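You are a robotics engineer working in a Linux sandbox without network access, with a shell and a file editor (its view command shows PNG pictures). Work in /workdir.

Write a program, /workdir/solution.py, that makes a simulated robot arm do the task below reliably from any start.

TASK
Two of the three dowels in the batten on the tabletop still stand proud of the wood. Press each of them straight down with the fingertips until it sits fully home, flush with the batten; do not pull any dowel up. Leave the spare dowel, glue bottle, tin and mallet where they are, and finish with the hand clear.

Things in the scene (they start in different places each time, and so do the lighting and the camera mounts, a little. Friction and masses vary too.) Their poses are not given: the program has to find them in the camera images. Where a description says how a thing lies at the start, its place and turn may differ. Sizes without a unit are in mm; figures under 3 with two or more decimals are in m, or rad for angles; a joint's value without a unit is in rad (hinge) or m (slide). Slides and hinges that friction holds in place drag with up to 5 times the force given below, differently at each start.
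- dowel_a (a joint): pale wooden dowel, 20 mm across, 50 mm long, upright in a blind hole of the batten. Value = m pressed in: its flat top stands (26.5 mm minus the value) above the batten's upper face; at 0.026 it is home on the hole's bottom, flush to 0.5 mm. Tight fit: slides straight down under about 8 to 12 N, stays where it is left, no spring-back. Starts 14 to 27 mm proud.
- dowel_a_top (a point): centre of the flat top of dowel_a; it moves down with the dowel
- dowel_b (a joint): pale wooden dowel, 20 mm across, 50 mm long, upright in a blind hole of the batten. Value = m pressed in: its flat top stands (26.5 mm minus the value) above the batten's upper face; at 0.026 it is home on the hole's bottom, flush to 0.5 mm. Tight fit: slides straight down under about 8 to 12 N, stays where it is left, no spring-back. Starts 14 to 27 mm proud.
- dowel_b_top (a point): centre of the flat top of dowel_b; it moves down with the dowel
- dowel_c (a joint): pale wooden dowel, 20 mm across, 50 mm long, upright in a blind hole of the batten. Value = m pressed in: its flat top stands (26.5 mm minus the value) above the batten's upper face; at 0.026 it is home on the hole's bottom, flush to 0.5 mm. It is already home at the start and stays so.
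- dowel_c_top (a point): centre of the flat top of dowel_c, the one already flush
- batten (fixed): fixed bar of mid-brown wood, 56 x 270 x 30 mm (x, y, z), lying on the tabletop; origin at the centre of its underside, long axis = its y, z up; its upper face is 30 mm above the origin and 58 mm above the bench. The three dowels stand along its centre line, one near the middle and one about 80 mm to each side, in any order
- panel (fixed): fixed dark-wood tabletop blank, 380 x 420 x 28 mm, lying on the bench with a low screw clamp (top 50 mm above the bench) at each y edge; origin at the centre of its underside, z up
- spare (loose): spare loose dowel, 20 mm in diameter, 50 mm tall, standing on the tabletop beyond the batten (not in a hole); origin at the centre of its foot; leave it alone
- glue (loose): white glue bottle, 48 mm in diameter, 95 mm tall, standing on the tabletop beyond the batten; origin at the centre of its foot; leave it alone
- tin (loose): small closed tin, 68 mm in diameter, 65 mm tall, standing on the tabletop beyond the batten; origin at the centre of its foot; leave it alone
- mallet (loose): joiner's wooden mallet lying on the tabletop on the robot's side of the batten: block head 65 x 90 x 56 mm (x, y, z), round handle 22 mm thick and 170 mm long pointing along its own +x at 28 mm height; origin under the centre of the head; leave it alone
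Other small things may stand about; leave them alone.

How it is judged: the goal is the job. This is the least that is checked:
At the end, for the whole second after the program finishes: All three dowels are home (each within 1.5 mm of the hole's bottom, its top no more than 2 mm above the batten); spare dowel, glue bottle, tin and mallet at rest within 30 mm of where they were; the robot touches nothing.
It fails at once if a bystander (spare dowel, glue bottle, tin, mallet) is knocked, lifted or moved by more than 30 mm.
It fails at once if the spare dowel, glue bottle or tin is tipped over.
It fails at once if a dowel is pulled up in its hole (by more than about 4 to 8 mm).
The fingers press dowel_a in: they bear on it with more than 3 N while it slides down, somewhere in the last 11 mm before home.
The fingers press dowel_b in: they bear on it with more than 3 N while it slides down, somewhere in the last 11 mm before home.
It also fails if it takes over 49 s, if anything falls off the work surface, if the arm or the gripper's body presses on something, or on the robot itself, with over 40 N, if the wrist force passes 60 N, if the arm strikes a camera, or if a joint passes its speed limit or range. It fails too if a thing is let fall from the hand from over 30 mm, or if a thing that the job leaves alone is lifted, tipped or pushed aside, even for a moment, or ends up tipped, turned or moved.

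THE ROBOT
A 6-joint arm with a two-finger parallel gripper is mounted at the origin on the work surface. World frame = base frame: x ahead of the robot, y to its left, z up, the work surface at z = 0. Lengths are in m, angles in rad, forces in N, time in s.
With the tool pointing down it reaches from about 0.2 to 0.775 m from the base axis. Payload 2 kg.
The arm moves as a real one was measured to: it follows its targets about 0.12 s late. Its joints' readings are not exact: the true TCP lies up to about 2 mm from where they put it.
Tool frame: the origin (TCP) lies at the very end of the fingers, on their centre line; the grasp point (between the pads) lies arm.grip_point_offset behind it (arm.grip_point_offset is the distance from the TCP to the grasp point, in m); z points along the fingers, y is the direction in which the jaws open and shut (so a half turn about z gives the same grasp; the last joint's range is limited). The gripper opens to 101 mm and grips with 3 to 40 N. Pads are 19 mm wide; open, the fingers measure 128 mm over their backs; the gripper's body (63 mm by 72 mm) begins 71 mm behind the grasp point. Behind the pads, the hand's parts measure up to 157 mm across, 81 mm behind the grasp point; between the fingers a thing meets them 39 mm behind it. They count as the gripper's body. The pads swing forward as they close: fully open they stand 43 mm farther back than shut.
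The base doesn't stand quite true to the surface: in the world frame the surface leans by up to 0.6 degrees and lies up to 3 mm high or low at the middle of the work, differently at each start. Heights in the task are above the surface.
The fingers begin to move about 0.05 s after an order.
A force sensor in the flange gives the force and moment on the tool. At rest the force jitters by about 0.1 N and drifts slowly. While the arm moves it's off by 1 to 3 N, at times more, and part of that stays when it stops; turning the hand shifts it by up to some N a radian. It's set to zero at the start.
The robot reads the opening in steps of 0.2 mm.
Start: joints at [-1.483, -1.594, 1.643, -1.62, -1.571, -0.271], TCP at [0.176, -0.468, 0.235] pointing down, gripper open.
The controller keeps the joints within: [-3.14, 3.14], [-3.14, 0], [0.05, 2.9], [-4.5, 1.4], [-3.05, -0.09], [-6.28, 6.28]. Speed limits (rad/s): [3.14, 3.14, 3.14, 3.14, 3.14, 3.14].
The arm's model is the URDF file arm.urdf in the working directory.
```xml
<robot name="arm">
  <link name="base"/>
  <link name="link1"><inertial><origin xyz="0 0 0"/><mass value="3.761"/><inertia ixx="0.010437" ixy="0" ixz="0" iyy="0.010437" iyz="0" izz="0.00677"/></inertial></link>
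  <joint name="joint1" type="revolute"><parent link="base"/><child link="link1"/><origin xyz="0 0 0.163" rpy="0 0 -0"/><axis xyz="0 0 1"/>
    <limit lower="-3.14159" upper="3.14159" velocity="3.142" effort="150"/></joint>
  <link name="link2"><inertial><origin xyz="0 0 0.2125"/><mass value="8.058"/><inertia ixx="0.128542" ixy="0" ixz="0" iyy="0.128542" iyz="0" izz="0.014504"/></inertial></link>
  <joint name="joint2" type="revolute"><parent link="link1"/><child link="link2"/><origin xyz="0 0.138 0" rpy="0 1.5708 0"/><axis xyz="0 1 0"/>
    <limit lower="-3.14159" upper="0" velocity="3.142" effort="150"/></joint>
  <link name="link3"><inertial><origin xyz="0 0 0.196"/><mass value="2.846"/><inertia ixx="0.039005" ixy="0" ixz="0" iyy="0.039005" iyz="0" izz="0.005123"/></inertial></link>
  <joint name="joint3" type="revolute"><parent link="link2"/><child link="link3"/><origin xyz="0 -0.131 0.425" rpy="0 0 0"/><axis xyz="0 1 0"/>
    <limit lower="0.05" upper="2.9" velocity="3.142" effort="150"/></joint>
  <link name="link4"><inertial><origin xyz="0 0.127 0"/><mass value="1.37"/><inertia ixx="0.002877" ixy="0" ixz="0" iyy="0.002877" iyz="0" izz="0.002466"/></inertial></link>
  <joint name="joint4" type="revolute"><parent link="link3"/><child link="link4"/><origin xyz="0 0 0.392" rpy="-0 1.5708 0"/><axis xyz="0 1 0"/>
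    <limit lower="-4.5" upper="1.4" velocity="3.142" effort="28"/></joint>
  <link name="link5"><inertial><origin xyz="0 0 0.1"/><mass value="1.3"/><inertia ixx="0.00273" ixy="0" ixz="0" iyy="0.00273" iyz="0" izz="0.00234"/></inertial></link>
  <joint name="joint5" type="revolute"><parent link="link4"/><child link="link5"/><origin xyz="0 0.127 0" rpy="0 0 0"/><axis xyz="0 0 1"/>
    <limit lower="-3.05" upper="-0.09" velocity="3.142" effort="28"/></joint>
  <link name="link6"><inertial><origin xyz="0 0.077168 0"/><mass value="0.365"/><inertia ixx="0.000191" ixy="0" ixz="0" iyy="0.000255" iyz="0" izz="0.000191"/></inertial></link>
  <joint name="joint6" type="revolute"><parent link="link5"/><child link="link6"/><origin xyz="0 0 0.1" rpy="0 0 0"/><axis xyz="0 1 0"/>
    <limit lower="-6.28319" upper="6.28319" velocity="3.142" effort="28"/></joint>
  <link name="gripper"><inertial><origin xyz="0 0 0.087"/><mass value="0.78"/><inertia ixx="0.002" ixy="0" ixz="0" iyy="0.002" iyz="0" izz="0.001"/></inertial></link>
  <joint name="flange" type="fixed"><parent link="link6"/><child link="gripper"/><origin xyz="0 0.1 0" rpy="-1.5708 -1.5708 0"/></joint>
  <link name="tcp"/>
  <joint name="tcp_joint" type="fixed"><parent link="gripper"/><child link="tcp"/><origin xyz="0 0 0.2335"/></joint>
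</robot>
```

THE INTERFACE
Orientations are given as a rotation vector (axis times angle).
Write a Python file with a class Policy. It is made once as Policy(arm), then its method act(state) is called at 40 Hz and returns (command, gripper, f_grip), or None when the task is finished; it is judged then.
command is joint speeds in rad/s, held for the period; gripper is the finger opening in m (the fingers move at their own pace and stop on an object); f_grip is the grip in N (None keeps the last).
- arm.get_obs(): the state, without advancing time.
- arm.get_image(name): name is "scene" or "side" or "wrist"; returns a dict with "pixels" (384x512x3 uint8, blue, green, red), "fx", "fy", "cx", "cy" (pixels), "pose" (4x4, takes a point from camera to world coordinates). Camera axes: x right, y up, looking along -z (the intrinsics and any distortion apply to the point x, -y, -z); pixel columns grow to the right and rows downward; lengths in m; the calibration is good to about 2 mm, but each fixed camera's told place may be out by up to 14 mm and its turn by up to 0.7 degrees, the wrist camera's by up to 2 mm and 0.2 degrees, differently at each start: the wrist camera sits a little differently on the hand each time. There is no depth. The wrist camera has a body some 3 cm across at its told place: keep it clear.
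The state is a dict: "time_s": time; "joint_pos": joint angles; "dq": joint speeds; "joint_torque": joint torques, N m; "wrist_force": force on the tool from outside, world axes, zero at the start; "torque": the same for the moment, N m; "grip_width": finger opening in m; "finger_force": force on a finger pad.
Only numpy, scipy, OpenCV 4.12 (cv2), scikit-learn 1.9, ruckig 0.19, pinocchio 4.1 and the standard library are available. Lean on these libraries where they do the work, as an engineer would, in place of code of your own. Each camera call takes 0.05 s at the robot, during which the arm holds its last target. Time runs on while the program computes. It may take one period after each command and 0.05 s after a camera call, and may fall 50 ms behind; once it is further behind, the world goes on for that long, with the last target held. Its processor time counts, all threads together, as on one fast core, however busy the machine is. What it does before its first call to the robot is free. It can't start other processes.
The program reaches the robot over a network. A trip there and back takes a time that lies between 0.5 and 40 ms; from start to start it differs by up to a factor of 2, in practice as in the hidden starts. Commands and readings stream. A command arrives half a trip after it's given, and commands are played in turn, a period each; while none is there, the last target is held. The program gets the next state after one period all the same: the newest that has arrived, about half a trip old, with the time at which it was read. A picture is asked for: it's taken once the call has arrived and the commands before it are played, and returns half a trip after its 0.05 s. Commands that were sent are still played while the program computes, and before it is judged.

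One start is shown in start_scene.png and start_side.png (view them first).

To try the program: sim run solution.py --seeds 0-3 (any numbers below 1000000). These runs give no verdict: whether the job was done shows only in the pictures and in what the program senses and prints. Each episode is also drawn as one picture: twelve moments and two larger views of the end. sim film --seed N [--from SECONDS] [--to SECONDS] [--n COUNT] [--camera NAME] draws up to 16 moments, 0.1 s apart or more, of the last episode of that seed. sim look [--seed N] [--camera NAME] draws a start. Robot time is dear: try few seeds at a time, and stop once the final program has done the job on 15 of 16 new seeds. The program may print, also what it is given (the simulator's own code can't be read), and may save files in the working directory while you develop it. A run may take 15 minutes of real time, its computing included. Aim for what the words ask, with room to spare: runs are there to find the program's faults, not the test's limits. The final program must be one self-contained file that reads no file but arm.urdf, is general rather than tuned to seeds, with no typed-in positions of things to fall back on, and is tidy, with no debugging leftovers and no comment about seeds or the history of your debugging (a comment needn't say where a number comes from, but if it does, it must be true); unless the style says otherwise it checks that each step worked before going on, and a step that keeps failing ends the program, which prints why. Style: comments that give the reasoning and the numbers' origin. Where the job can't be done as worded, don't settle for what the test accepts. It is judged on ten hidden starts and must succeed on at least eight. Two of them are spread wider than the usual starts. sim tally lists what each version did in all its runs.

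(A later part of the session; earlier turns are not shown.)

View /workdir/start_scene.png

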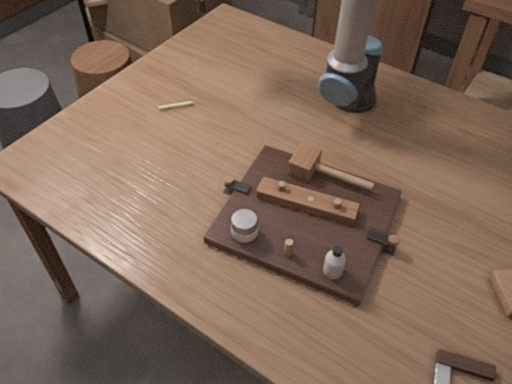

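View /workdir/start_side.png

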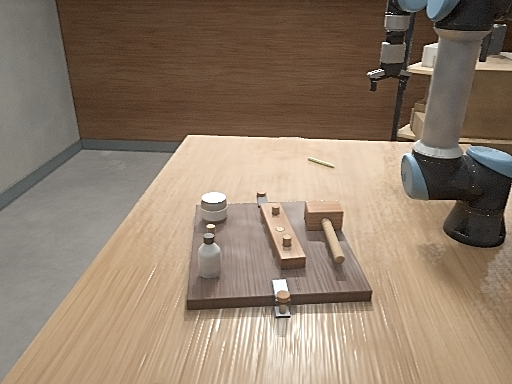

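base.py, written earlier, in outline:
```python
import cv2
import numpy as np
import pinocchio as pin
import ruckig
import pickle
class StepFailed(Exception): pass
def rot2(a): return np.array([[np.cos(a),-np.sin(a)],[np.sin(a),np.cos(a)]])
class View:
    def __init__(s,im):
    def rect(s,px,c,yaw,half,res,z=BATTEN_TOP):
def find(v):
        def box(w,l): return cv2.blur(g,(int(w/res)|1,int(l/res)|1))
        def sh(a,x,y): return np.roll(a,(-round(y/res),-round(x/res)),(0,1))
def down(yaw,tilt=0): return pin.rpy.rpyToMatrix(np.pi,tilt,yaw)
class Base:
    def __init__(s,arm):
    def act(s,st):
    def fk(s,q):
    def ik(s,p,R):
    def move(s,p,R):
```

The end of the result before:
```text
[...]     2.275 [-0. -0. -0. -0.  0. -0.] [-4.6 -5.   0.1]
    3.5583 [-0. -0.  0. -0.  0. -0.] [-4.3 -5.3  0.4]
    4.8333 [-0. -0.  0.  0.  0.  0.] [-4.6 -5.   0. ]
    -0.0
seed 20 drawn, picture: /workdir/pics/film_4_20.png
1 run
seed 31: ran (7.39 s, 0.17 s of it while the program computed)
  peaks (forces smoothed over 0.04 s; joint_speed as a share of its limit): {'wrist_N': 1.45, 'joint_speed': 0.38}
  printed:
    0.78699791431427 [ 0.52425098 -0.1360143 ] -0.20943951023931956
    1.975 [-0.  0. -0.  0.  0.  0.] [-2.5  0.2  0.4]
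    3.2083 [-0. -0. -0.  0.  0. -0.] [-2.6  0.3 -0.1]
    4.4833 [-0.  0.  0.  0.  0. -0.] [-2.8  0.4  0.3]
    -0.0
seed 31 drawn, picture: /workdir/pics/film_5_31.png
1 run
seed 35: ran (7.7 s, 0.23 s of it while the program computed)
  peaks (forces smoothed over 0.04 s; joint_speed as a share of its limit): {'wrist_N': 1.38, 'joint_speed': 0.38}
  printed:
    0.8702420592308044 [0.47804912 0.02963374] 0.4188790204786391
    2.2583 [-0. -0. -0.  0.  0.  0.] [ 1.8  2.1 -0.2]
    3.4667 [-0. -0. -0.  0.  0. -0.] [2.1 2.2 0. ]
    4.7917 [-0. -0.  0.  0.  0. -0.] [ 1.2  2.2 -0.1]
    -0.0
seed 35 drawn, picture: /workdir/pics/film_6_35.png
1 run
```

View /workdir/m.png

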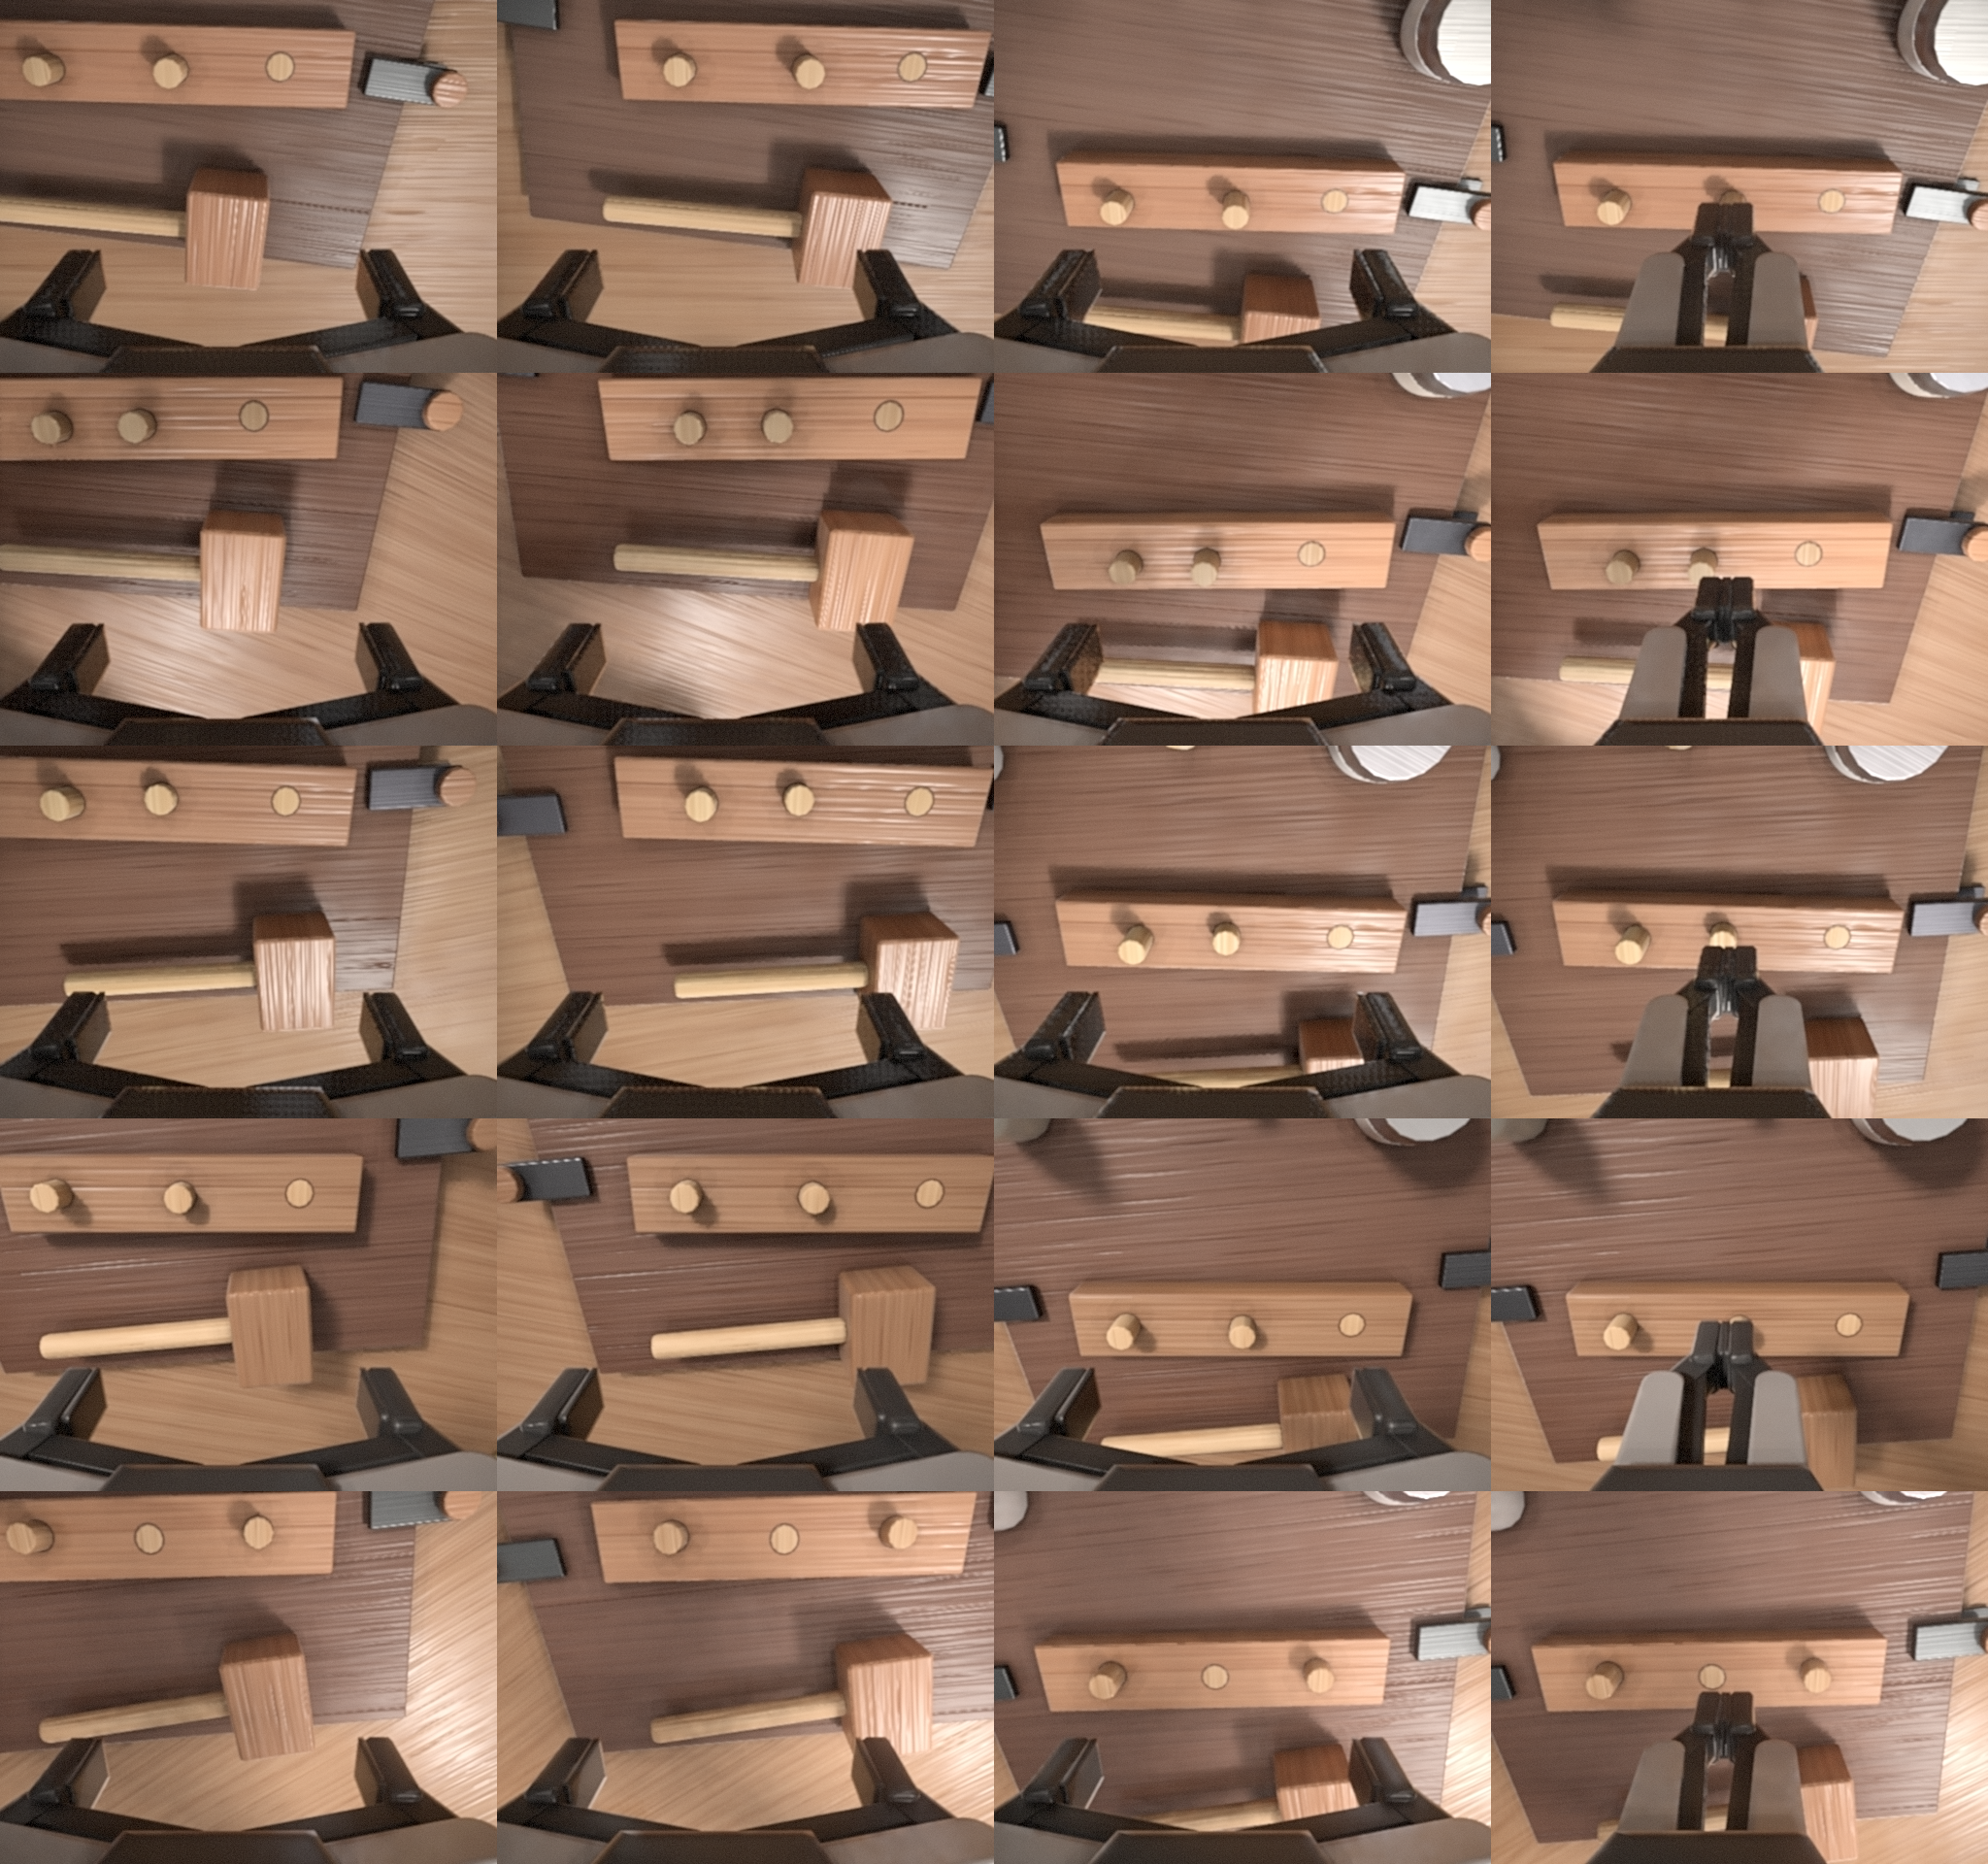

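```bash
cd /workdir; cat > t2.py <<'E'
from base import *
import glob,time
np.set_printoptions(precision=2,suppress=True,linewidth=200)
res=.0007
n=int(.013/res); Y,X=np.mgrid[-n:n+1,-n:n+1]*res; w=np.exp(-.5*((np.hypot(X,Y)-.0097)/.0006)**2); w/=w.sum(); a=np.arctan2(Y,X)
KC=(w*np.cos(2*a)).astype(np.float32);KS=(w*np.sin(2*a)).astype(np.float32)
def rim(v,c,yaw,z):
    g,A=v.rect(v.lg,c,yaw,(.06,.16),res,z)
    gx=cv2.Scharr(g,-1,1,0,scale=1/32);gy=cv2.Scharr(g,-1,0,1,scale=1/32)
    xx=(gx*gx).sum(2);yy=(gy*gy).sum(2);xy=(gx*gy).sum(2); e=xx+yy+.012**2
    return cv2.filter2D((xx-yy)/e,-1,KC)+cv2.filter2D(2*xy/e,-1,KS),A
rows=[]
for f in sorted(glob.glob('data/v_*')):
    sc,c,yaw,ims=pickle.load(open(f,'rb')); vs=[View(i) for i in ims[:3]]
    t=time.process_time()
    for v in vs: v.lg=np.log(v.pixels+10)
    zs=BATTEN_TOP+np.arange(-.010,.038,.001)
    S=np.array([[rim(v,c,yaw,z)[0] for z in zs] for v in vs]);A=rim(vs[0],c,yaw,0)[1]
    M=S.mean(0);B=M.max(0);print(f,time.process_time()-t);row=[];ps=[]
    for k in range(4):
        _,m,_,l=cv2.minMaxLoc(B);cv2.circle(B,l,40,-1,-1);col=M[:,l[1],l[0]];i=col.argmax();p=np.r_[A@[*l,1],zs[i]]
        print(' ',round(m,2),p*1000,S[:,i,l[1],l[0]],col[::3])
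        if k<3:
          ps.append(p)
          for v in vs:
            u=v.P@[*p,1];u=u[:2]/u[2];cr=cv2.resize(cv2.getRectSubPix(v.pixels.astype(np.uint8),(61,61),tuple(u)),None,fx=3,fy=3,interpolation=cv2.INTER_CUBIC)
            for t in np.arange(0,6.28,.4):
                q=v.P@[*(p+.01*np.array([np.cos(t),np.sin(t),0])),1];q=(q[:2]/q[2]-u)*3+91;cv2.circle(cr,tuple(np.round(q).astype(int)),1,(0,255,0),-1)
            row.append(cr)
    rows.append(np.hstack(row));ps=np.array(ps)[:,:2];print('  line',np.linalg.svd(ps-ps.mean(0))[1]*1000)
cv2.imwrite('m.png',np.vstack(rows))
E
python t2.py
```

View /workdir/m.png

```text
data/v_0.472_0.048.pkl 2.549083383
  0.91 [465.7  48.7  83. ] [0.89 0.91 0.92] [0.34 0.35 0.32 0.33 0.33 0.3  0.31 0.36 0.41 0.5  0.68 0.87 0.89 0.74 0.52 0.39]
  0.9 [467.1 140.4  79. ] [0.9  0.91 0.91] [0.23 0.29 0.37 0.37 0.32 0.31 0.29 0.29 0.35 0.56 0.88 0.81 0.58 0.34 0.21 0.1 ]
  0.84 [467.1 -29.7  58. ] [0.87 0.83 0.81] [0.36 0.55 0.69 0.8  0.78 0.64 0.44 0.32 0.25 0.15 0.11 0.06 0.02 0.03 0.09 0.08]
  0.33 [487.4  80.2  60. ] [0.39 0.28 0.32] [0.17 0.25 0.29 0.32 0.33 0.28 0.22 0.19 0.15 0.14 0.13 0.1  0.08 0.04 0.04 0.05]
  line [120.4    1.14]
data/v_0.478_0.030.pkl 3.0433668559999996
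  0.83 [512.84 -19.24  60.  ] [0.86 0.85 0.78] [0.61 0.69 0.78 0.81 0.83 0.71 0.52 0.4  0.33 0.26 0.21 0.2  0.16 0.15 0.15 0.16]
  0.78 [448.07 109.    77.  ] [0.8  0.84 0.69] [0.22 0.34 0.4  0.36 0.39 0.34 0.32 0.37 0.41 0.66 0.76 0.54 0.45 0.26 0.15 0.08]
  0.74 [474.41  53.3   82.  ] [0.88 0.86 0.48] [0.3  0.35 0.37 0.37 0.4  0.39 0.39 0.37 0.38 0.43 0.58 0.73 0.71 0.6  0.45 0.33]
  0.33 [524.68 -90.59  59.  ] [0.31 0.43 0.24] [-0.06  0.07  0.19  0.29  0.31  0.2   0.15  0.12  0.05 -0.01 -0.03 -0.03 -0.06 -0.    0.04  0.02]
  line [101.93   1.3 ]
data/v_0.524_-0.136.pkl 2.489040535000001
  0.9 [542.85 -61.96  84.  ] [0.87 0.91 0.91] [0.3  0.39 0.41 0.36 0.3  0.23 0.24 0.28 0.33 0.36 0.5  0.73 0.9  0.74 0.52 0.3 ]
  0.87 [ 531.33 -129.65   74.  ] [0.86 0.88 0.88] [0.3  0.37 0.42 0.44 0.46 0.49 0.55 0.68 0.85 0.86 0.71 0.53 0.39 0.29 0.2  0.1 ]
  0.8 [ 509.96 -216.71   57.  ] [0.83 0.83 0.74] [0.43 0.6  0.74 0.8  0.75 0.54 0.38 0.29 0.21 0.14 0.12 0.05 0.06 0.03 0.05 0.05]
  0.36 [ 514.38 -259.87   56.  ] [0.34 0.33 0.4 ] [ 0.14  0.26  0.34  0.35  0.27  0.16  0.07  0.04  0.03 -0.04 -0.08 -0.11 -0.09 -0.05 -0.01  0.03]
  line [112.19   2.28]
data/v_0.602_-0.019.pkl 2.6079364189999996
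  0.9 [ 611.16 -111.73   56.  ] [0.89 0.89 0.92] [ 0.49  0.69  0.87  0.89  0.81  0.6   0.39  0.26  0.19  0.06 -0.01 -0.03  0.    0.05  0.04 -0.01]
  0.89 [591.45 -25.75  74.  ] [0.87 0.9  0.89] [0.3  0.36 0.4  0.45 0.45 0.44 0.5  0.62 0.82 0.87 0.69 0.5  0.4  0.34 0.27 0.19]
  0.88 [573.46  65.61  78.  ] [0.89 0.88 0.86] [0.31 0.39 0.37 0.34 0.25 0.24 0.32 0.34 0.44 0.62 0.88 0.68 0.42 0.26 0.18 0.09]
  0.38 [ 600.78 -150.43   56.  ] [0.35 0.39 0.41] [ 0.13  0.22  0.3   0.38  0.32  0.29  0.16  0.1   0.   -0.11 -0.17 -0.15 -0.15 -0.04 -0.01  0.03]
  line [128.21   1.14]
data/v_0.620_0.056.pkl 2.776472505000001
  0.86 [637.61  65.04  59.  ] [0.87 0.87 0.85] [0.53 0.66 0.76 0.84 0.85 0.84 0.73 0.57 0.47 0.4  0.3  0.22 0.14 0.08 0.07 0.08]
  0.85 [685.8 127.8  83. ] [0.84 0.87 0.83] [0.17 0.29 0.38 0.37 0.37 0.39 0.33 0.33 0.36 0.38 0.45 0.69 0.85 0.56 0.42 0.3 ]
  0.79 [595.08  -1.84  77.  ] [0.84 0.7  0.83] [0.4  0.46 0.47 0.38 0.37 0.39 0.38 0.42 0.55 0.76 0.76 0.57 0.42 0.3  0.24 0.22]
  0.35 [554.24 -50.9   59.  ] [0.27 0.51 0.28] [-0.01  0.06  0.14  0.3   0.33  0.16  0.07 -0.   -0.08 -0.06 -0.06 -0.08 -0.13 -0.12 -0.    0.04]
  line [111.88   2.86]
```

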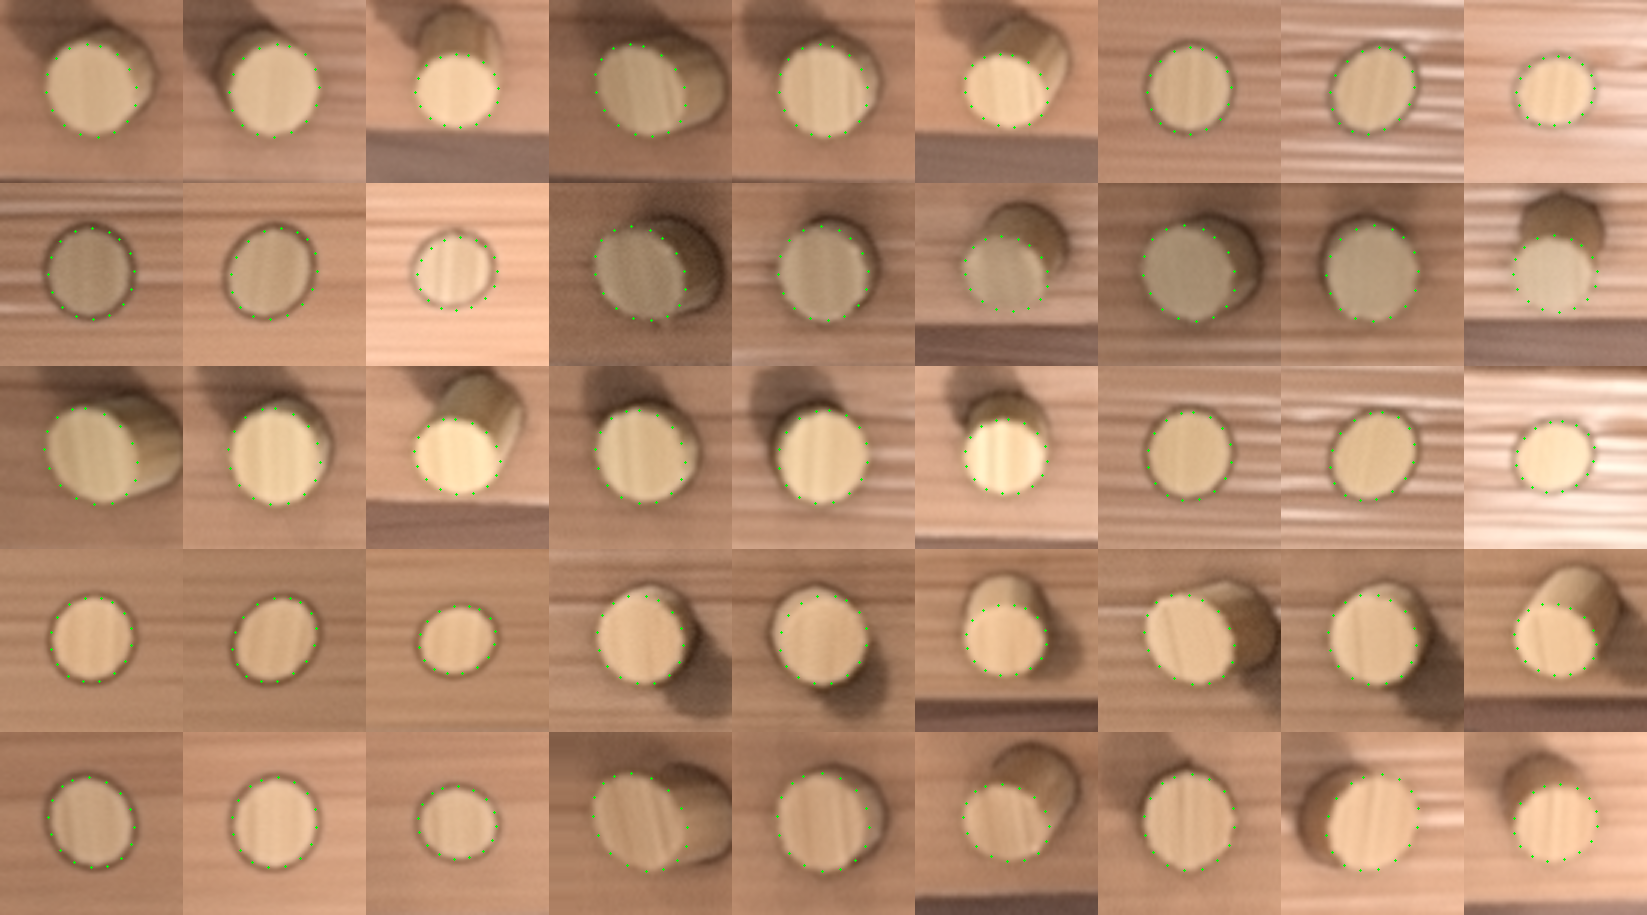

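```bash
cd /workdir; cat base.py > probe2.py; sed -n '/^res=/,/^    return cv2.filter2D/p' t2.py >> probe2.py; cat >> probe2.py <<'E'
class Policy(Base):
    def job(s):
        sc=s.arm.get_image("scene"); m,c,yaw=find(View(sc)); ims=[]
        for dx,dy,z,tilt in [(-.04,-.04,.19,0),(.06,0,.17,0),(-.04,.06,.19,0)]:
            yield from s.move([*(c+rot2(yaw)@[dx,dy]),z],down(yaw,tilt)); yield from s.hold(.4)
            ims.append(s.arm.get_image("wrist"))
        s.open=0; yield from s.hold(.1)
        vs=[View(i) for i in ims]
        for v in vs: v.lg=np.log(v.pixels+10)
        zs=BATTEN_TOP+np.arange(-.010,.038,.001)
        M=np.array([[rim(v,c,yaw,z)[0] for z in zs] for v in vs]).mean(0);A=rim(vs[0],c,yaw,0)[1];B=M.max(0);ps=[]
        for k in range(3):
            _,m,_,l=cv2.minMaxLoc(B);cv2.circle(B,l,40,-1,-1);ps.append(np.r_[A@[*l,1],zs[M[:,l[1],l[0]].argmax()]]);print(m,ps[-1])
        ps.sort(key=lambda p:p[2]);log=[];R=down(yaw)
        for n,p in enumerate(ps):
            yield from s.move([*p[:2],.11],R); z=p[2]+.006
            yield from s.move([*p[:2],z],R); yield from s.hold(.4); f0=s.st['wrist_force'].copy();L=[];t0=s.st['time_s'];hi=0
            while s.st['time_s']-t0<11 and hi<20:
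                f=s.st['wrist_force']-f0; zm=s.fk(s.st['joint_pos']).translation[2]
                L.append([s.st['time_s'],z,zm,*f,s.st['grip_width'],s.st['finger_force']])
                vm=.006 if z>ps[0][2]+.004 else .002
                z-=DT*min(vm,(45-f[2])*.00015); hi+=f[2]>41
                yield s.ik([*p[:2],z],R)
            log.append(np.array(L)); yield from s.move([*p[:2],.11],R)
            pickle.dump(log,open(f"data/press_{c[0]:.3f}.pkl","wb"))
E
sim run probe2.py --seeds 0-1
python -c "
import pickle,glob,numpy as np
np.set_printoptions(precision=2,suppress=True,linewidth=200)
for f in glob.glob('data/press*'):
  for L in pickle.load(open(f,'rb')):
    L[:,[1,2,6]]*=1000;print(f);print(L[::8])
"
```

```text
seed 0: ran (38.21 s, 1.65 s of it while the program computed)
  peaks (forces smoothed over 0.04 s; joint_speed as a share of its limit): {'wrist_N': 46.59, 'joint_speed': 0.38}
  printed:
    0.9048857688903809 [ 0.5776011  -0.14237191  0.082     ]
    0.8778109550476074 [ 0.60273966 -0.06697859  0.081     ]
    0.8483261466026306 [ 0.63298506 -0.00765139  0.063     ]
seed 1: ran (38.77 s, 2.43 s of it while the program computed)
  peaks (forces smoothed over 0.04 s; joint_speed as a share of its limit): {'wrist_N': 47.18, 'joint_speed': 0.38}
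  printed:
    0.9045000076293945 [0.54149841 0.23060503 0.081     ]
    0.8205125331878662 [0.58959637 0.1616817  0.059     ]
    0.7843425869941711 [0.63725228 0.08829802 0.082     ]
seed 0 drawn, picture: /workdir/pics/film_8_0.png
seed 1 drawn, picture: /workdir/pics/film_8_1.png
2 run
data/press_0.589.pkl
[[  8.06  69.    68.99   0.     0.     0.    -0.     0.  ]
 [  8.26  67.8   68.43   0.2   -0.18   0.44  -0.     0.  ]
 [  8.46  66.8   67.26  -0.4   -0.02   0.48  -0.     0.  ]
 [  8.66  66.4   66.62  -0.46  -0.36  -0.01  -0.     0.  ]
 [  8.86  66.    66.23  -0.36  -0.21   0.02  -0.     0.  ]
 [  9.06  65.6   65.82  -0.67  -0.17   0.3   -0.     0.  ]
 [  9.26  65.2   65.42  -0.68  -0.33   0.46  -0.     0.  ]
 [  9.46  64.8   65.02  -0.43  -0.22   0.41  -0.     0.  ]
 [  9.66  64.4   64.61  -0.36  -0.67   0.33  -0.     0.  ]
 [  9.86  64.    64.21  -0.83  -0.44   0.23  -0.     0.  ]
 [ 10.06  63.6   63.82  -0.05  -0.04   0.56  -0.     0.  ]
 [ 10.26  63.2   63.42  -0.7   -0.27   0.43  -0.     0.  ]
 [ 10.46  62.8   63.02  -0.34  -0.38   0.57  -0.     0.  ]
 [ 10.66  62.4   62.61   0.08  -0.58   0.51  -0.     0.  ]
 [ 10.86  62.    62.21  -0.35  -0.27   0.83  -0.     0.11]
 [ 11.06  61.6   62.1   -1.87  -0.06   5.26   0.     2.44]
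 [ 11.26  61.2   62.04  -4.08   0.25   9.74   0.     4.65]
 [ 11.46  60.8   61.91  -4.75   0.58  12.18   0.     5.92]
 [ 11.66  60.4   61.81  -6.99   0.97  17.35   0.     8.41]
 [ 11.86  60.    61.73  -8.56   1.65  21.58   0.    10.53]
 [ 12.06  59.6   61.66 -10.     1.79  25.52   0.    12.66]
 [ 12.26  59.2   61.57 -11.76   2.08  29.7    0.    14.78]
 [ 12.46  58.81  61.49 -13.98   2.43  33.85   0.2   16.9 ]
 [ 12.66  58.53  61.43 -14.68   2.75  37.82   0.2   18.61]
 [ 12.86  58.34  61.39 -16.05   2.69  39.51   0.2   19.77]
 [ 13.06  58.21  61.36 -16.6    2.73  41.15   0.2   20.58]
 [ 13.26  58.11  61.33 -16.88   2.79  42.45   0.2   21.14]
 [ 13.46  58.05  61.32 -17.51   2.97  43.12   0.2   21.54]]
data/press_0.589.pkl
[[ 15.66  87.    87.     0.     0.     0.    -0.     0.  ]
 [ 15.86  85.8   86.43  -0.21   0.08   0.24  -0.     0.  ]
 [ 16.06  84.6   85.25   0.27   0.11   0.38  -0.     0.  ]
 [ 16.26  83.4   84.06   0.04   0.29   0.53  -0.     0.  ]
 [ 16.46  82.2   82.85  -0.11  -0.07   0.74  -0.     0.  ]
 [ 16.66  81.08  82.4   -4.42   1.66  12.5    0.     5.93]
 [ 16.86  80.1   81.5   -4.28   1.53  12.45   0.     5.96]
 [ 17.06  79.13  80.52  -4.23   1.55  12.78   0.     5.96]
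 [ 17.26  78.16  79.55  -4.42   1.53  12.61   0.     5.96]
 [ 17.46  77.18  78.58  -4.58   1.4   12.18   0.     5.96]
 [ 17.66  76.19  77.59  -4.89   1.57  12.07   0.     5.96]
 [ 17.86  75.2   76.6   -4.55   2.07  11.93   0.     5.96]
 [ 18.06  74.22  75.61  -4.35   1.63  12.26   0.     5.96]
 [ 18.26  73.24  74.63  -4.51   1.54  12.48   0.     5.96]
 [ 18.46  72.26  73.65  -4.53   1.46  12.53   0.     5.96]
 [ 18.66  71.29  72.67  -4.19   1.69  12.01   0.     5.96]
 [ 18.86  70.32  71.71  -4.44   2.12  12.48   0.     5.96]
 [ 19.06  69.34  70.73  -4.48   1.39  12.67   0.     5.96]
 [ 19.26  68.37  69.74  -4.63   1.98  12.33   0.     5.96]
 [ 19.46  67.38  68.77  -4.65   1.93  12.45   0.     5.96]
 [ 19.66  66.69  67.83  -4.43   2.5   12.6    0.     5.94]
 [ 19.86  66.29  67.35  -4.22   1.95  12.76   0.     5.93]
 [ 20.06  65.89  66.95  -4.03   1.94  12.6    0.     5.93]
 [ 20.26  65.49  66.55  -4.15   2.28  12.67   0.     5.93]
 [ 20.46  65.09  66.15  -4.23   1.97  12.44   0.     5.93]
 [ 20.66  64.69  65.75  -4.14   1.97  12.14   0.     5.93]
 [ 20.86  64.29  65.35  -4.04   1.75  12.66   0.     5.93]
 [ 21.06  63.89  64.95  -4.32   1.77  12.52   0.     5.93]
 [ 21.26  63.49  64.55  -4.15   1.9   12.56   0.     5.93]
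 [ 21.46  63.09  64.15  -4.38   2.51  12.26   0.     5.93]
 [ 21.66  62.69  63.75  -4.39   2.36  12.19   0.     5.93]
 [ 21.86  62.29  63.35  -4.17   1.95  12.45   0.     5.93]
 [ 22.06  61.89  62.95  -4.33   2.37  12.61   0.     5.93]
 [ 22.26  61.49  62.55  -4.33   2.27  12.39   0.     5.93]
 [ 22.46  61.09  62.14  -4.29   2.63  12.35   0.     5.93]
 [ 22.66  60.69  61.74  -4.44   2.18  12.46   0.     5.93]
 [ 22.86  60.29  61.48  -5.05   2.74  15.38   0.     7.48]
 [ 23.06  59.89  61.39  -7.35   2.82  20.17   0.     9.77]
 [ 23.26  59.49  61.31  -8.97   3.41  24.62   0.    12.05]
 [ 23.46  59.09  61.23 -10.75   3.94  29.43   0.    14.33]
 [ 23.66  58.7   61.14 -12.65   4.41  33.61   0.2   16.61]
 [ 23.86  58.42  61.08 -14.19   4.64  37.3    0.2   18.47]
 [ 24.06  58.22  61.03 -15.17   4.93  39.7    0.2   19.74]
 [ 24.26  58.09  61.   -15.67   5.13  41.29   0.2   20.58]
 [ 24.46  58.    60.98 -16.26   5.08  42.62   0.2   21.17]
 [ 24.66  57.94  60.97 -16.45   5.68  43.38   0.2   21.56]]
data/press_0.589.pkl
[[ 26.91  88.    88.     0.     0.     0.    -0.     0.  ]
 [ 27.11  86.8   87.44   0.49   0.15   0.09  -0.     0.  ]
 [ 27.31  85.6   86.25   0.36  -0.03  -0.19  -0.     0.  ]
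 [ 27.51  84.4   85.05   0.73   0.64   0.79  -0.     0.  ]
 [ 27.71  83.2   83.85  -0.23   0.29   0.68  -0.     0.  ]
 [ 27.91  82.08  83.37  -3.7    1.53  11.22   0.     5.46]
 [ 28.11  81.07  82.39  -3.95   1.82  11.12   0.     5.47]
 [ 28.31  80.06  81.39  -4.01   1.86  11.29   0.     5.47]
 [ 28.51  79.05  80.37  -3.83   1.74  11.37   0.     5.47]
 [ 28.71  78.04  79.36  -3.53   2.19  11.11   0.     5.47]
 [ 28.91  77.03  78.34  -3.86   2.2   11.44   0.     5.47]
 [ 29.11  76.02  77.33  -3.83   1.83  11.64   0.     5.47]
 [ 29.31  75.01  76.33  -3.98   2.    11.57   0.     5.47]
 [ 29.51  74.01  75.32  -4.03   2.34  11.11   0.     5.47]
 [ 29.71  72.99  74.3   -3.54   2.1   11.     0.     5.48]
 [ 29.91  71.97  73.28  -3.61   2.49  10.81   0.     5.47]
 [ 30.11  70.96  72.27  -3.85   1.77  11.34   0.     5.47]
 [ 30.31  69.95  71.26  -3.52   2.19  11.53   0.     5.47]
 [ 30.51  68.94  70.25  -3.66   2.1   11.08   0.     5.47]
 [ 30.71  67.94  69.24  -3.79   2.26  11.35   0.     5.47]
 [ 30.91  66.94  68.22  -3.94   2.04  11.83   0.     5.47]
 [ 31.11  66.54  67.51  -3.67   1.94  11.34   0.     5.44]
 [ 31.31  66.14  67.1   -3.15   2.28  11.35   0.     5.44]
 [ 31.51  65.74  66.7   -3.68   2.36  11.61   0.     5.44]
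 [ 31.71  65.34  66.3   -3.82   2.2   11.23   0.     5.44]
 [ 31.91  64.94  65.89  -3.29   1.84  11.15   0.     5.44]
 [ 32.11  64.54  65.5   -3.51   2.29  11.29   0.     5.44]
 [ 32.31  64.14  65.09  -3.12   1.94  11.11   0.     5.44]
 [ 32.51  63.74  64.69  -3.61   2.5   11.33   0.     5.44]
 [ 32.71  63.34  64.29  -3.65   2.31  11.2    0.     5.44]
 [ 32.91  62.94  63.89  -3.91   2.18  11.43   0.     5.44]
 [ 33.11  62.54  63.49  -4.03   2.3   11.86   0.     5.44]
 [ 33.31  62.14  63.09  -3.59   2.47  11.47   0.     5.44]
 [ 33.51  61.74  62.69  -3.86   2.59  11.83   0.     5.44]
 [ 33.71  61.34  62.29  -3.67   2.29  11.51   0.     5.44]
 [ 33.91  60.94  61.89  -3.47   2.05  11.55   0.     5.44]
 [ 34.11  60.54  61.49  -3.99   2.57  11.59   0.     5.44]
 [ 34.31  60.14  61.09  -4.08   2.49  12.92   0.     6.19]
 [ 34.51  59.74  61.    -5.76   2.87  17.5    0.     8.44]
 [ 34.71  59.34  60.93  -7.48   3.83  22.32   0.    10.79]
 [ 34.91  58.94  60.83  -9.19   4.7   27.     0.    13.14]
 [ 35.11  58.54  60.76 -10.62   5.5   31.3    0.    15.5 ]
 [ 35.31  58.19  60.67 -13.2    6.22  36.21   0.2   17.71]
 [ 35.51  57.97  60.62 -13.81   6.55  38.82   0.2   19.25]
 [ 35.71  57.82  60.59 -14.76   6.6   40.84   0.2   20.28]
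 [ 35.91  57.72  60.56 -15.32   6.78  42.13   0.2   20.97]
 [ 36.11  57.65  60.55 -15.7    7.19  43.33   0.2   21.42]]
data/press_0.605.pkl
[[  9.27  65.    65.     0.     0.     0.    -0.     0.  ]
 [  9.47  63.8   64.44  -0.15  -0.09  -0.02  -0.     0.  ]
 [  9.67  62.8   63.26  -0.04  -0.08   0.1   -0.     0.  ]
 [  9.87  62.4   62.63  -0.32  -0.29   0.24  -0.     0.  ]
 [ 10.07  62.    62.21  -0.35   0.06  -0.02  -0.     0.  ]
 [ 10.27  61.6   61.82  -0.06  -0.19   0.06  -0.     0.  ]
 [ 10.47  61.2   61.42  -0.21  -0.21   0.17  -0.     0.  ]
 [ 10.67  60.8   61.02  -0.25   0.02   0.37  -0.     0.  ]
 [ 10.87  60.4   60.62  -0.37  -0.07   0.03  -0.     0.  ]
 [ 11.07  60.    60.22  -0.07  -0.04   0.23  -0.     0.  ]
 [ 11.27  59.6   59.82  -0.05  -0.17  -0.13  -0.     0.  ]
 [ 11.47  59.2   59.42   0.31  -0.27   0.    -0.     0.02]
 [ 11.67  58.8   59.32  -2.04  -0.82   5.27   0.     2.73]
 [ 11.87  58.4   59.24  -4.    -0.82  10.15   0.     5.09]
 [ 12.07  58.    59.15  -5.52  -1.6   14.38   0.     7.2 ]
 [ 12.27  57.6   59.07  -7.36  -1.37  18.67   0.     9.44]
 [ 12.47  57.2   58.99  -9.18  -1.61  23.74   0.    11.68]
 [ 12.67  56.8   58.91 -11.16  -1.72  28.23   0.    13.92]
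 [ 12.87  56.4   58.82 -12.91  -1.98  32.55   0.    16.14]
 [ 13.07  56.08  58.75 -14.35  -2.33  36.67   0.2   18.14]
 [ 13.27  55.87  58.7  -15.54  -2.04  39.2    0.2   19.51]
 [ 13.47  55.73  58.67 -16.16  -2.47  41.38   0.2   20.43]
 [ 13.67  55.63  58.65 -16.63  -2.47  42.55   0.2   21.04]
 [ 13.87  55.57  58.63 -16.9   -2.22  43.14   0.2   21.47]]
data/press_0.605.pkl
[[ 16.19  87.    87.     0.     0.     0.    -0.     0.  ]
 [ 16.39  85.8   86.44  -0.18   0.23  -0.18  -0.     0.  ]
 [ 16.59  84.6   85.25  -0.1    0.21  -0.11  -0.     0.  ]
 [ 16.79  83.4   84.05  -0.21   0.18   0.04  -0.     0.  ]
 [ 16.99  82.2   82.85  -0.17   0.05   0.02  -0.     0.  ]
 [ 17.19  81.06  82.33  -4.52  -0.59  11.69   0.     5.94]
 [ 17.39  80.06  81.43  -4.27  -1.33  11.59   0.     5.98]
 [ 17.59  79.07  80.43  -4.34  -0.78  11.88   0.     5.98]
 [ 17.79  78.07  79.42  -4.37  -0.73  11.78   0.     5.98]
 [ 17.99  77.08  78.43  -4.63  -0.77  11.75   0.     5.98]
 [ 18.19  76.09  77.43  -4.42  -1.18  12.33   0.     5.98]
 [ 18.39  75.1   76.44  -4.19  -1.28  11.76   0.     5.98]
 [ 18.59  74.12  75.45  -4.82  -0.93  11.82   0.     5.98]
 [ 18.79  73.13  74.46  -4.75  -1.22  11.84   0.     5.98]
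 [ 18.99  72.14  73.46  -4.45  -1.2   11.85   0.     5.98]
 [ 19.19  71.14  72.47  -4.66  -1.38  11.93   0.     5.98]
 [ 19.39  70.15  71.47  -4.26  -1.5   11.63   0.     5.98]
 [ 19.59  69.15  70.47  -4.72  -1.66  11.77   0.     5.98]
 [ 19.79  68.16  69.47  -4.73  -1.49  11.54   0.     5.98]
 [ 19.99  67.16  68.47  -4.98  -1.48  11.76   0.     5.98]
 [ 20.19  66.16  67.47  -5.21  -1.06  11.73   0.     5.98]
 [ 20.39  65.16  66.47  -4.72  -1.2   12.02   0.     5.98]
 [ 20.59  64.17  65.46  -4.84  -1.63  12.02   0.     5.98]
 [ 20.79  63.18  64.47  -5.1   -1.13  12.45   0.     5.98]
 [ 20.99  62.63  63.62  -4.8   -1.3   11.56   0.     5.95]
 [ 21.19  62.23  63.2   -4.84  -1.21  11.9    0.     5.94]
 [ 21.39  61.83  62.79  -5.11  -1.36  11.89   0.     5.94]
 [ 21.59  61.43  62.39  -4.77  -1.17  12.06   0.     5.94]
 [ 21.79  61.03  61.99  -4.74  -0.8   11.86   0.     5.94]
 [ 21.99  60.63  61.59  -5.14  -1.3   12.03   0.     5.94]
 [ 22.19  60.23  61.18  -4.91  -1.    11.93   0.     5.94]
 [ 22.39  59.83  60.78  -4.9   -1.19  12.03   0.     5.94]
 [ 22.59  59.43  60.38  -5.06  -0.97  12.39   0.     5.94]
 [ 22.79  59.03  59.97  -4.9   -1.05  12.13   0.     5.94]
 [ 22.99  58.63  59.58  -4.94  -0.92  12.13   0.     5.94]
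 [ 23.19  58.23  59.43  -6.98  -1.32  17.25   0.     8.5 ]
 [ 23.39  57.83  59.35  -8.81  -1.97  22.     0.    10.88]
 [ 23.59  57.43  59.26 -10.68  -2.2   26.84   0.    13.24]
 [ 23.79  57.03  59.18 -12.45  -2.74  31.62   0.    15.64]
 [ 23.99  56.69  59.1  -14.13  -3.05  35.78   0.2   17.88]
 [ 24.19  56.45  59.04 -15.53  -3.64  39.12   0.2   19.47]
 [ 24.39  56.31  59.01 -16.5   -3.82  41.17   0.2   20.52]
 [ 24.59  56.21  58.99 -16.79  -4.13  42.11   0.2   21.2 ]
 [ 24.79  56.14  58.97 -17.13  -3.96  43.48   0.2   21.66]]
data/press_0.605.pkl
[[ 27.29  88.    88.     0.     0.     0.    -0.     0.  ]
 [ 27.49  86.8   87.44  -0.57  -0.13   0.03  -0.     0.  ]
 [ 27.69  85.6   86.25  -0.25  -0.11   0.51  -0.     0.  ]
 [ 27.89  84.4   85.05  -0.22   0.13   0.35  -0.     0.  ]
 [ 28.09  83.2   83.85  -0.03  -0.01   0.54  -0.     0.  ]
 [ 28.29  82.    82.65   0.2   -0.54   0.89  -0.     0.27]
 [ 28.49  80.91  82.35  -4.59  -0.62  12.47   0.     5.96]
 [ 28.69  79.92  81.43  -4.97  -0.51  12.15   0.     5.98]
 [ 28.89  78.94  80.44  -4.87  -0.25  12.36   0.     5.98]
 [ 29.09  77.96  79.46  -4.68  -0.15  12.08   0.     5.98]
 [ 29.29  76.97  78.46  -5.3   -0.34  12.21   0.     5.98]
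 [ 29.49  75.98  77.47  -5.07  -0.25  12.2    0.     5.98]
 [ 29.69  75.    76.49  -4.96  -0.1   12.14   0.     5.98]
 [ 29.89  74.02  75.51  -4.97  -0.49  12.53   0.     5.98]
 [ 30.09  73.05  74.52  -5.48  -0.27  12.39   0.     5.98]
 [ 30.29  72.07  73.54  -5.26  -0.49  12.63   0.     5.98]
 [ 30.49  71.09  72.55  -4.94   0.07  11.72   0.     5.98]
 [ 30.69  70.1   71.57  -5.38   0.05  12.32   0.     5.98]
 [ 30.89  69.12  70.58  -5.29   0.03  12.7    0.     5.98]
 [ 31.09  68.14  69.6   -5.15  -0.13  12.35   0.     5.98]
 [ 31.29  67.16  68.61  -5.52  -0.46  12.55   0.     5.98]
 [ 31.49  66.19  67.63  -5.92  -0.53  12.3    0.     5.98]
 [ 31.69  65.21  66.66  -6.11  -0.42  12.12   0.     5.98]
 [ 31.89  64.23  65.67  -5.79  -0.21  12.25   0.     5.98]
 [ 32.09  63.25  64.68  -5.85  -0.05  12.32   0.     5.98]
 [ 32.29  62.63  63.79  -5.69  -0.53  12.54   0.     5.95]
 [ 32.49  62.23  63.34  -6.05   0.01  12.38   0.     5.94]
 [ 32.69  61.83  62.93  -6.12  -0.65  12.36   0.     5.94]
 [ 32.89  61.43  62.54  -5.84  -0.2   12.74   0.     5.94]
 [ 33.09  61.03  62.13  -6.13  -0.68  12.4    0.     5.94]
 [ 33.29  60.63  61.74  -5.93  -0.51  12.75   0.     5.94]
 [ 33.49  60.23  61.33  -6.18  -0.39  12.39   0.     5.94]
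 [ 33.69  59.83  60.93  -5.99  -0.29  12.32   0.     5.94]
 [ 33.89  59.43  60.52  -5.99  -0.62  12.3    0.     5.94]
 [ 34.09  59.03  60.13  -6.06  -0.75  12.34   0.     5.94]
 [ 34.29  58.63  59.72  -5.9   -0.6   12.52   0.     5.94]
 [ 34.49  58.23  59.32  -6.2   -0.57  12.39   0.     5.94]
 [ 34.69  57.83  58.93  -6.04  -0.48  12.59   0.     5.94]
 [ 34.89  57.43  58.82  -7.93  -0.73  17.4    0.     8.42]
 [ 35.09  57.03  58.74  -9.61  -0.61  21.47   0.    10.47]
 [ 35.29  56.63  58.66 -11.35  -0.43  25.46   0.    12.52]
 [ 35.49  56.23  58.58 -12.88  -0.78  29.73   0.    14.55]
 [ 35.69  55.84  58.5  -14.62  -0.54  33.83   0.    16.6 ]
 [ 35.89  55.56  58.44 -16.21  -0.5   37.38   0.2   18.27]
 [ 36.09  55.36  58.4  -16.86  -0.64  39.18   0.2   19.43]
 [ 36.29  55.21  58.36 -17.68  -0.33  41.45   0.2   20.26]
 [ 36.49  55.11  58.35 -18.18  -0.52  42.34   0.2   20.84]
 [ 36.69  55.04  58.32 -18.43  -0.86  43.28   0.2   21.25]]
```

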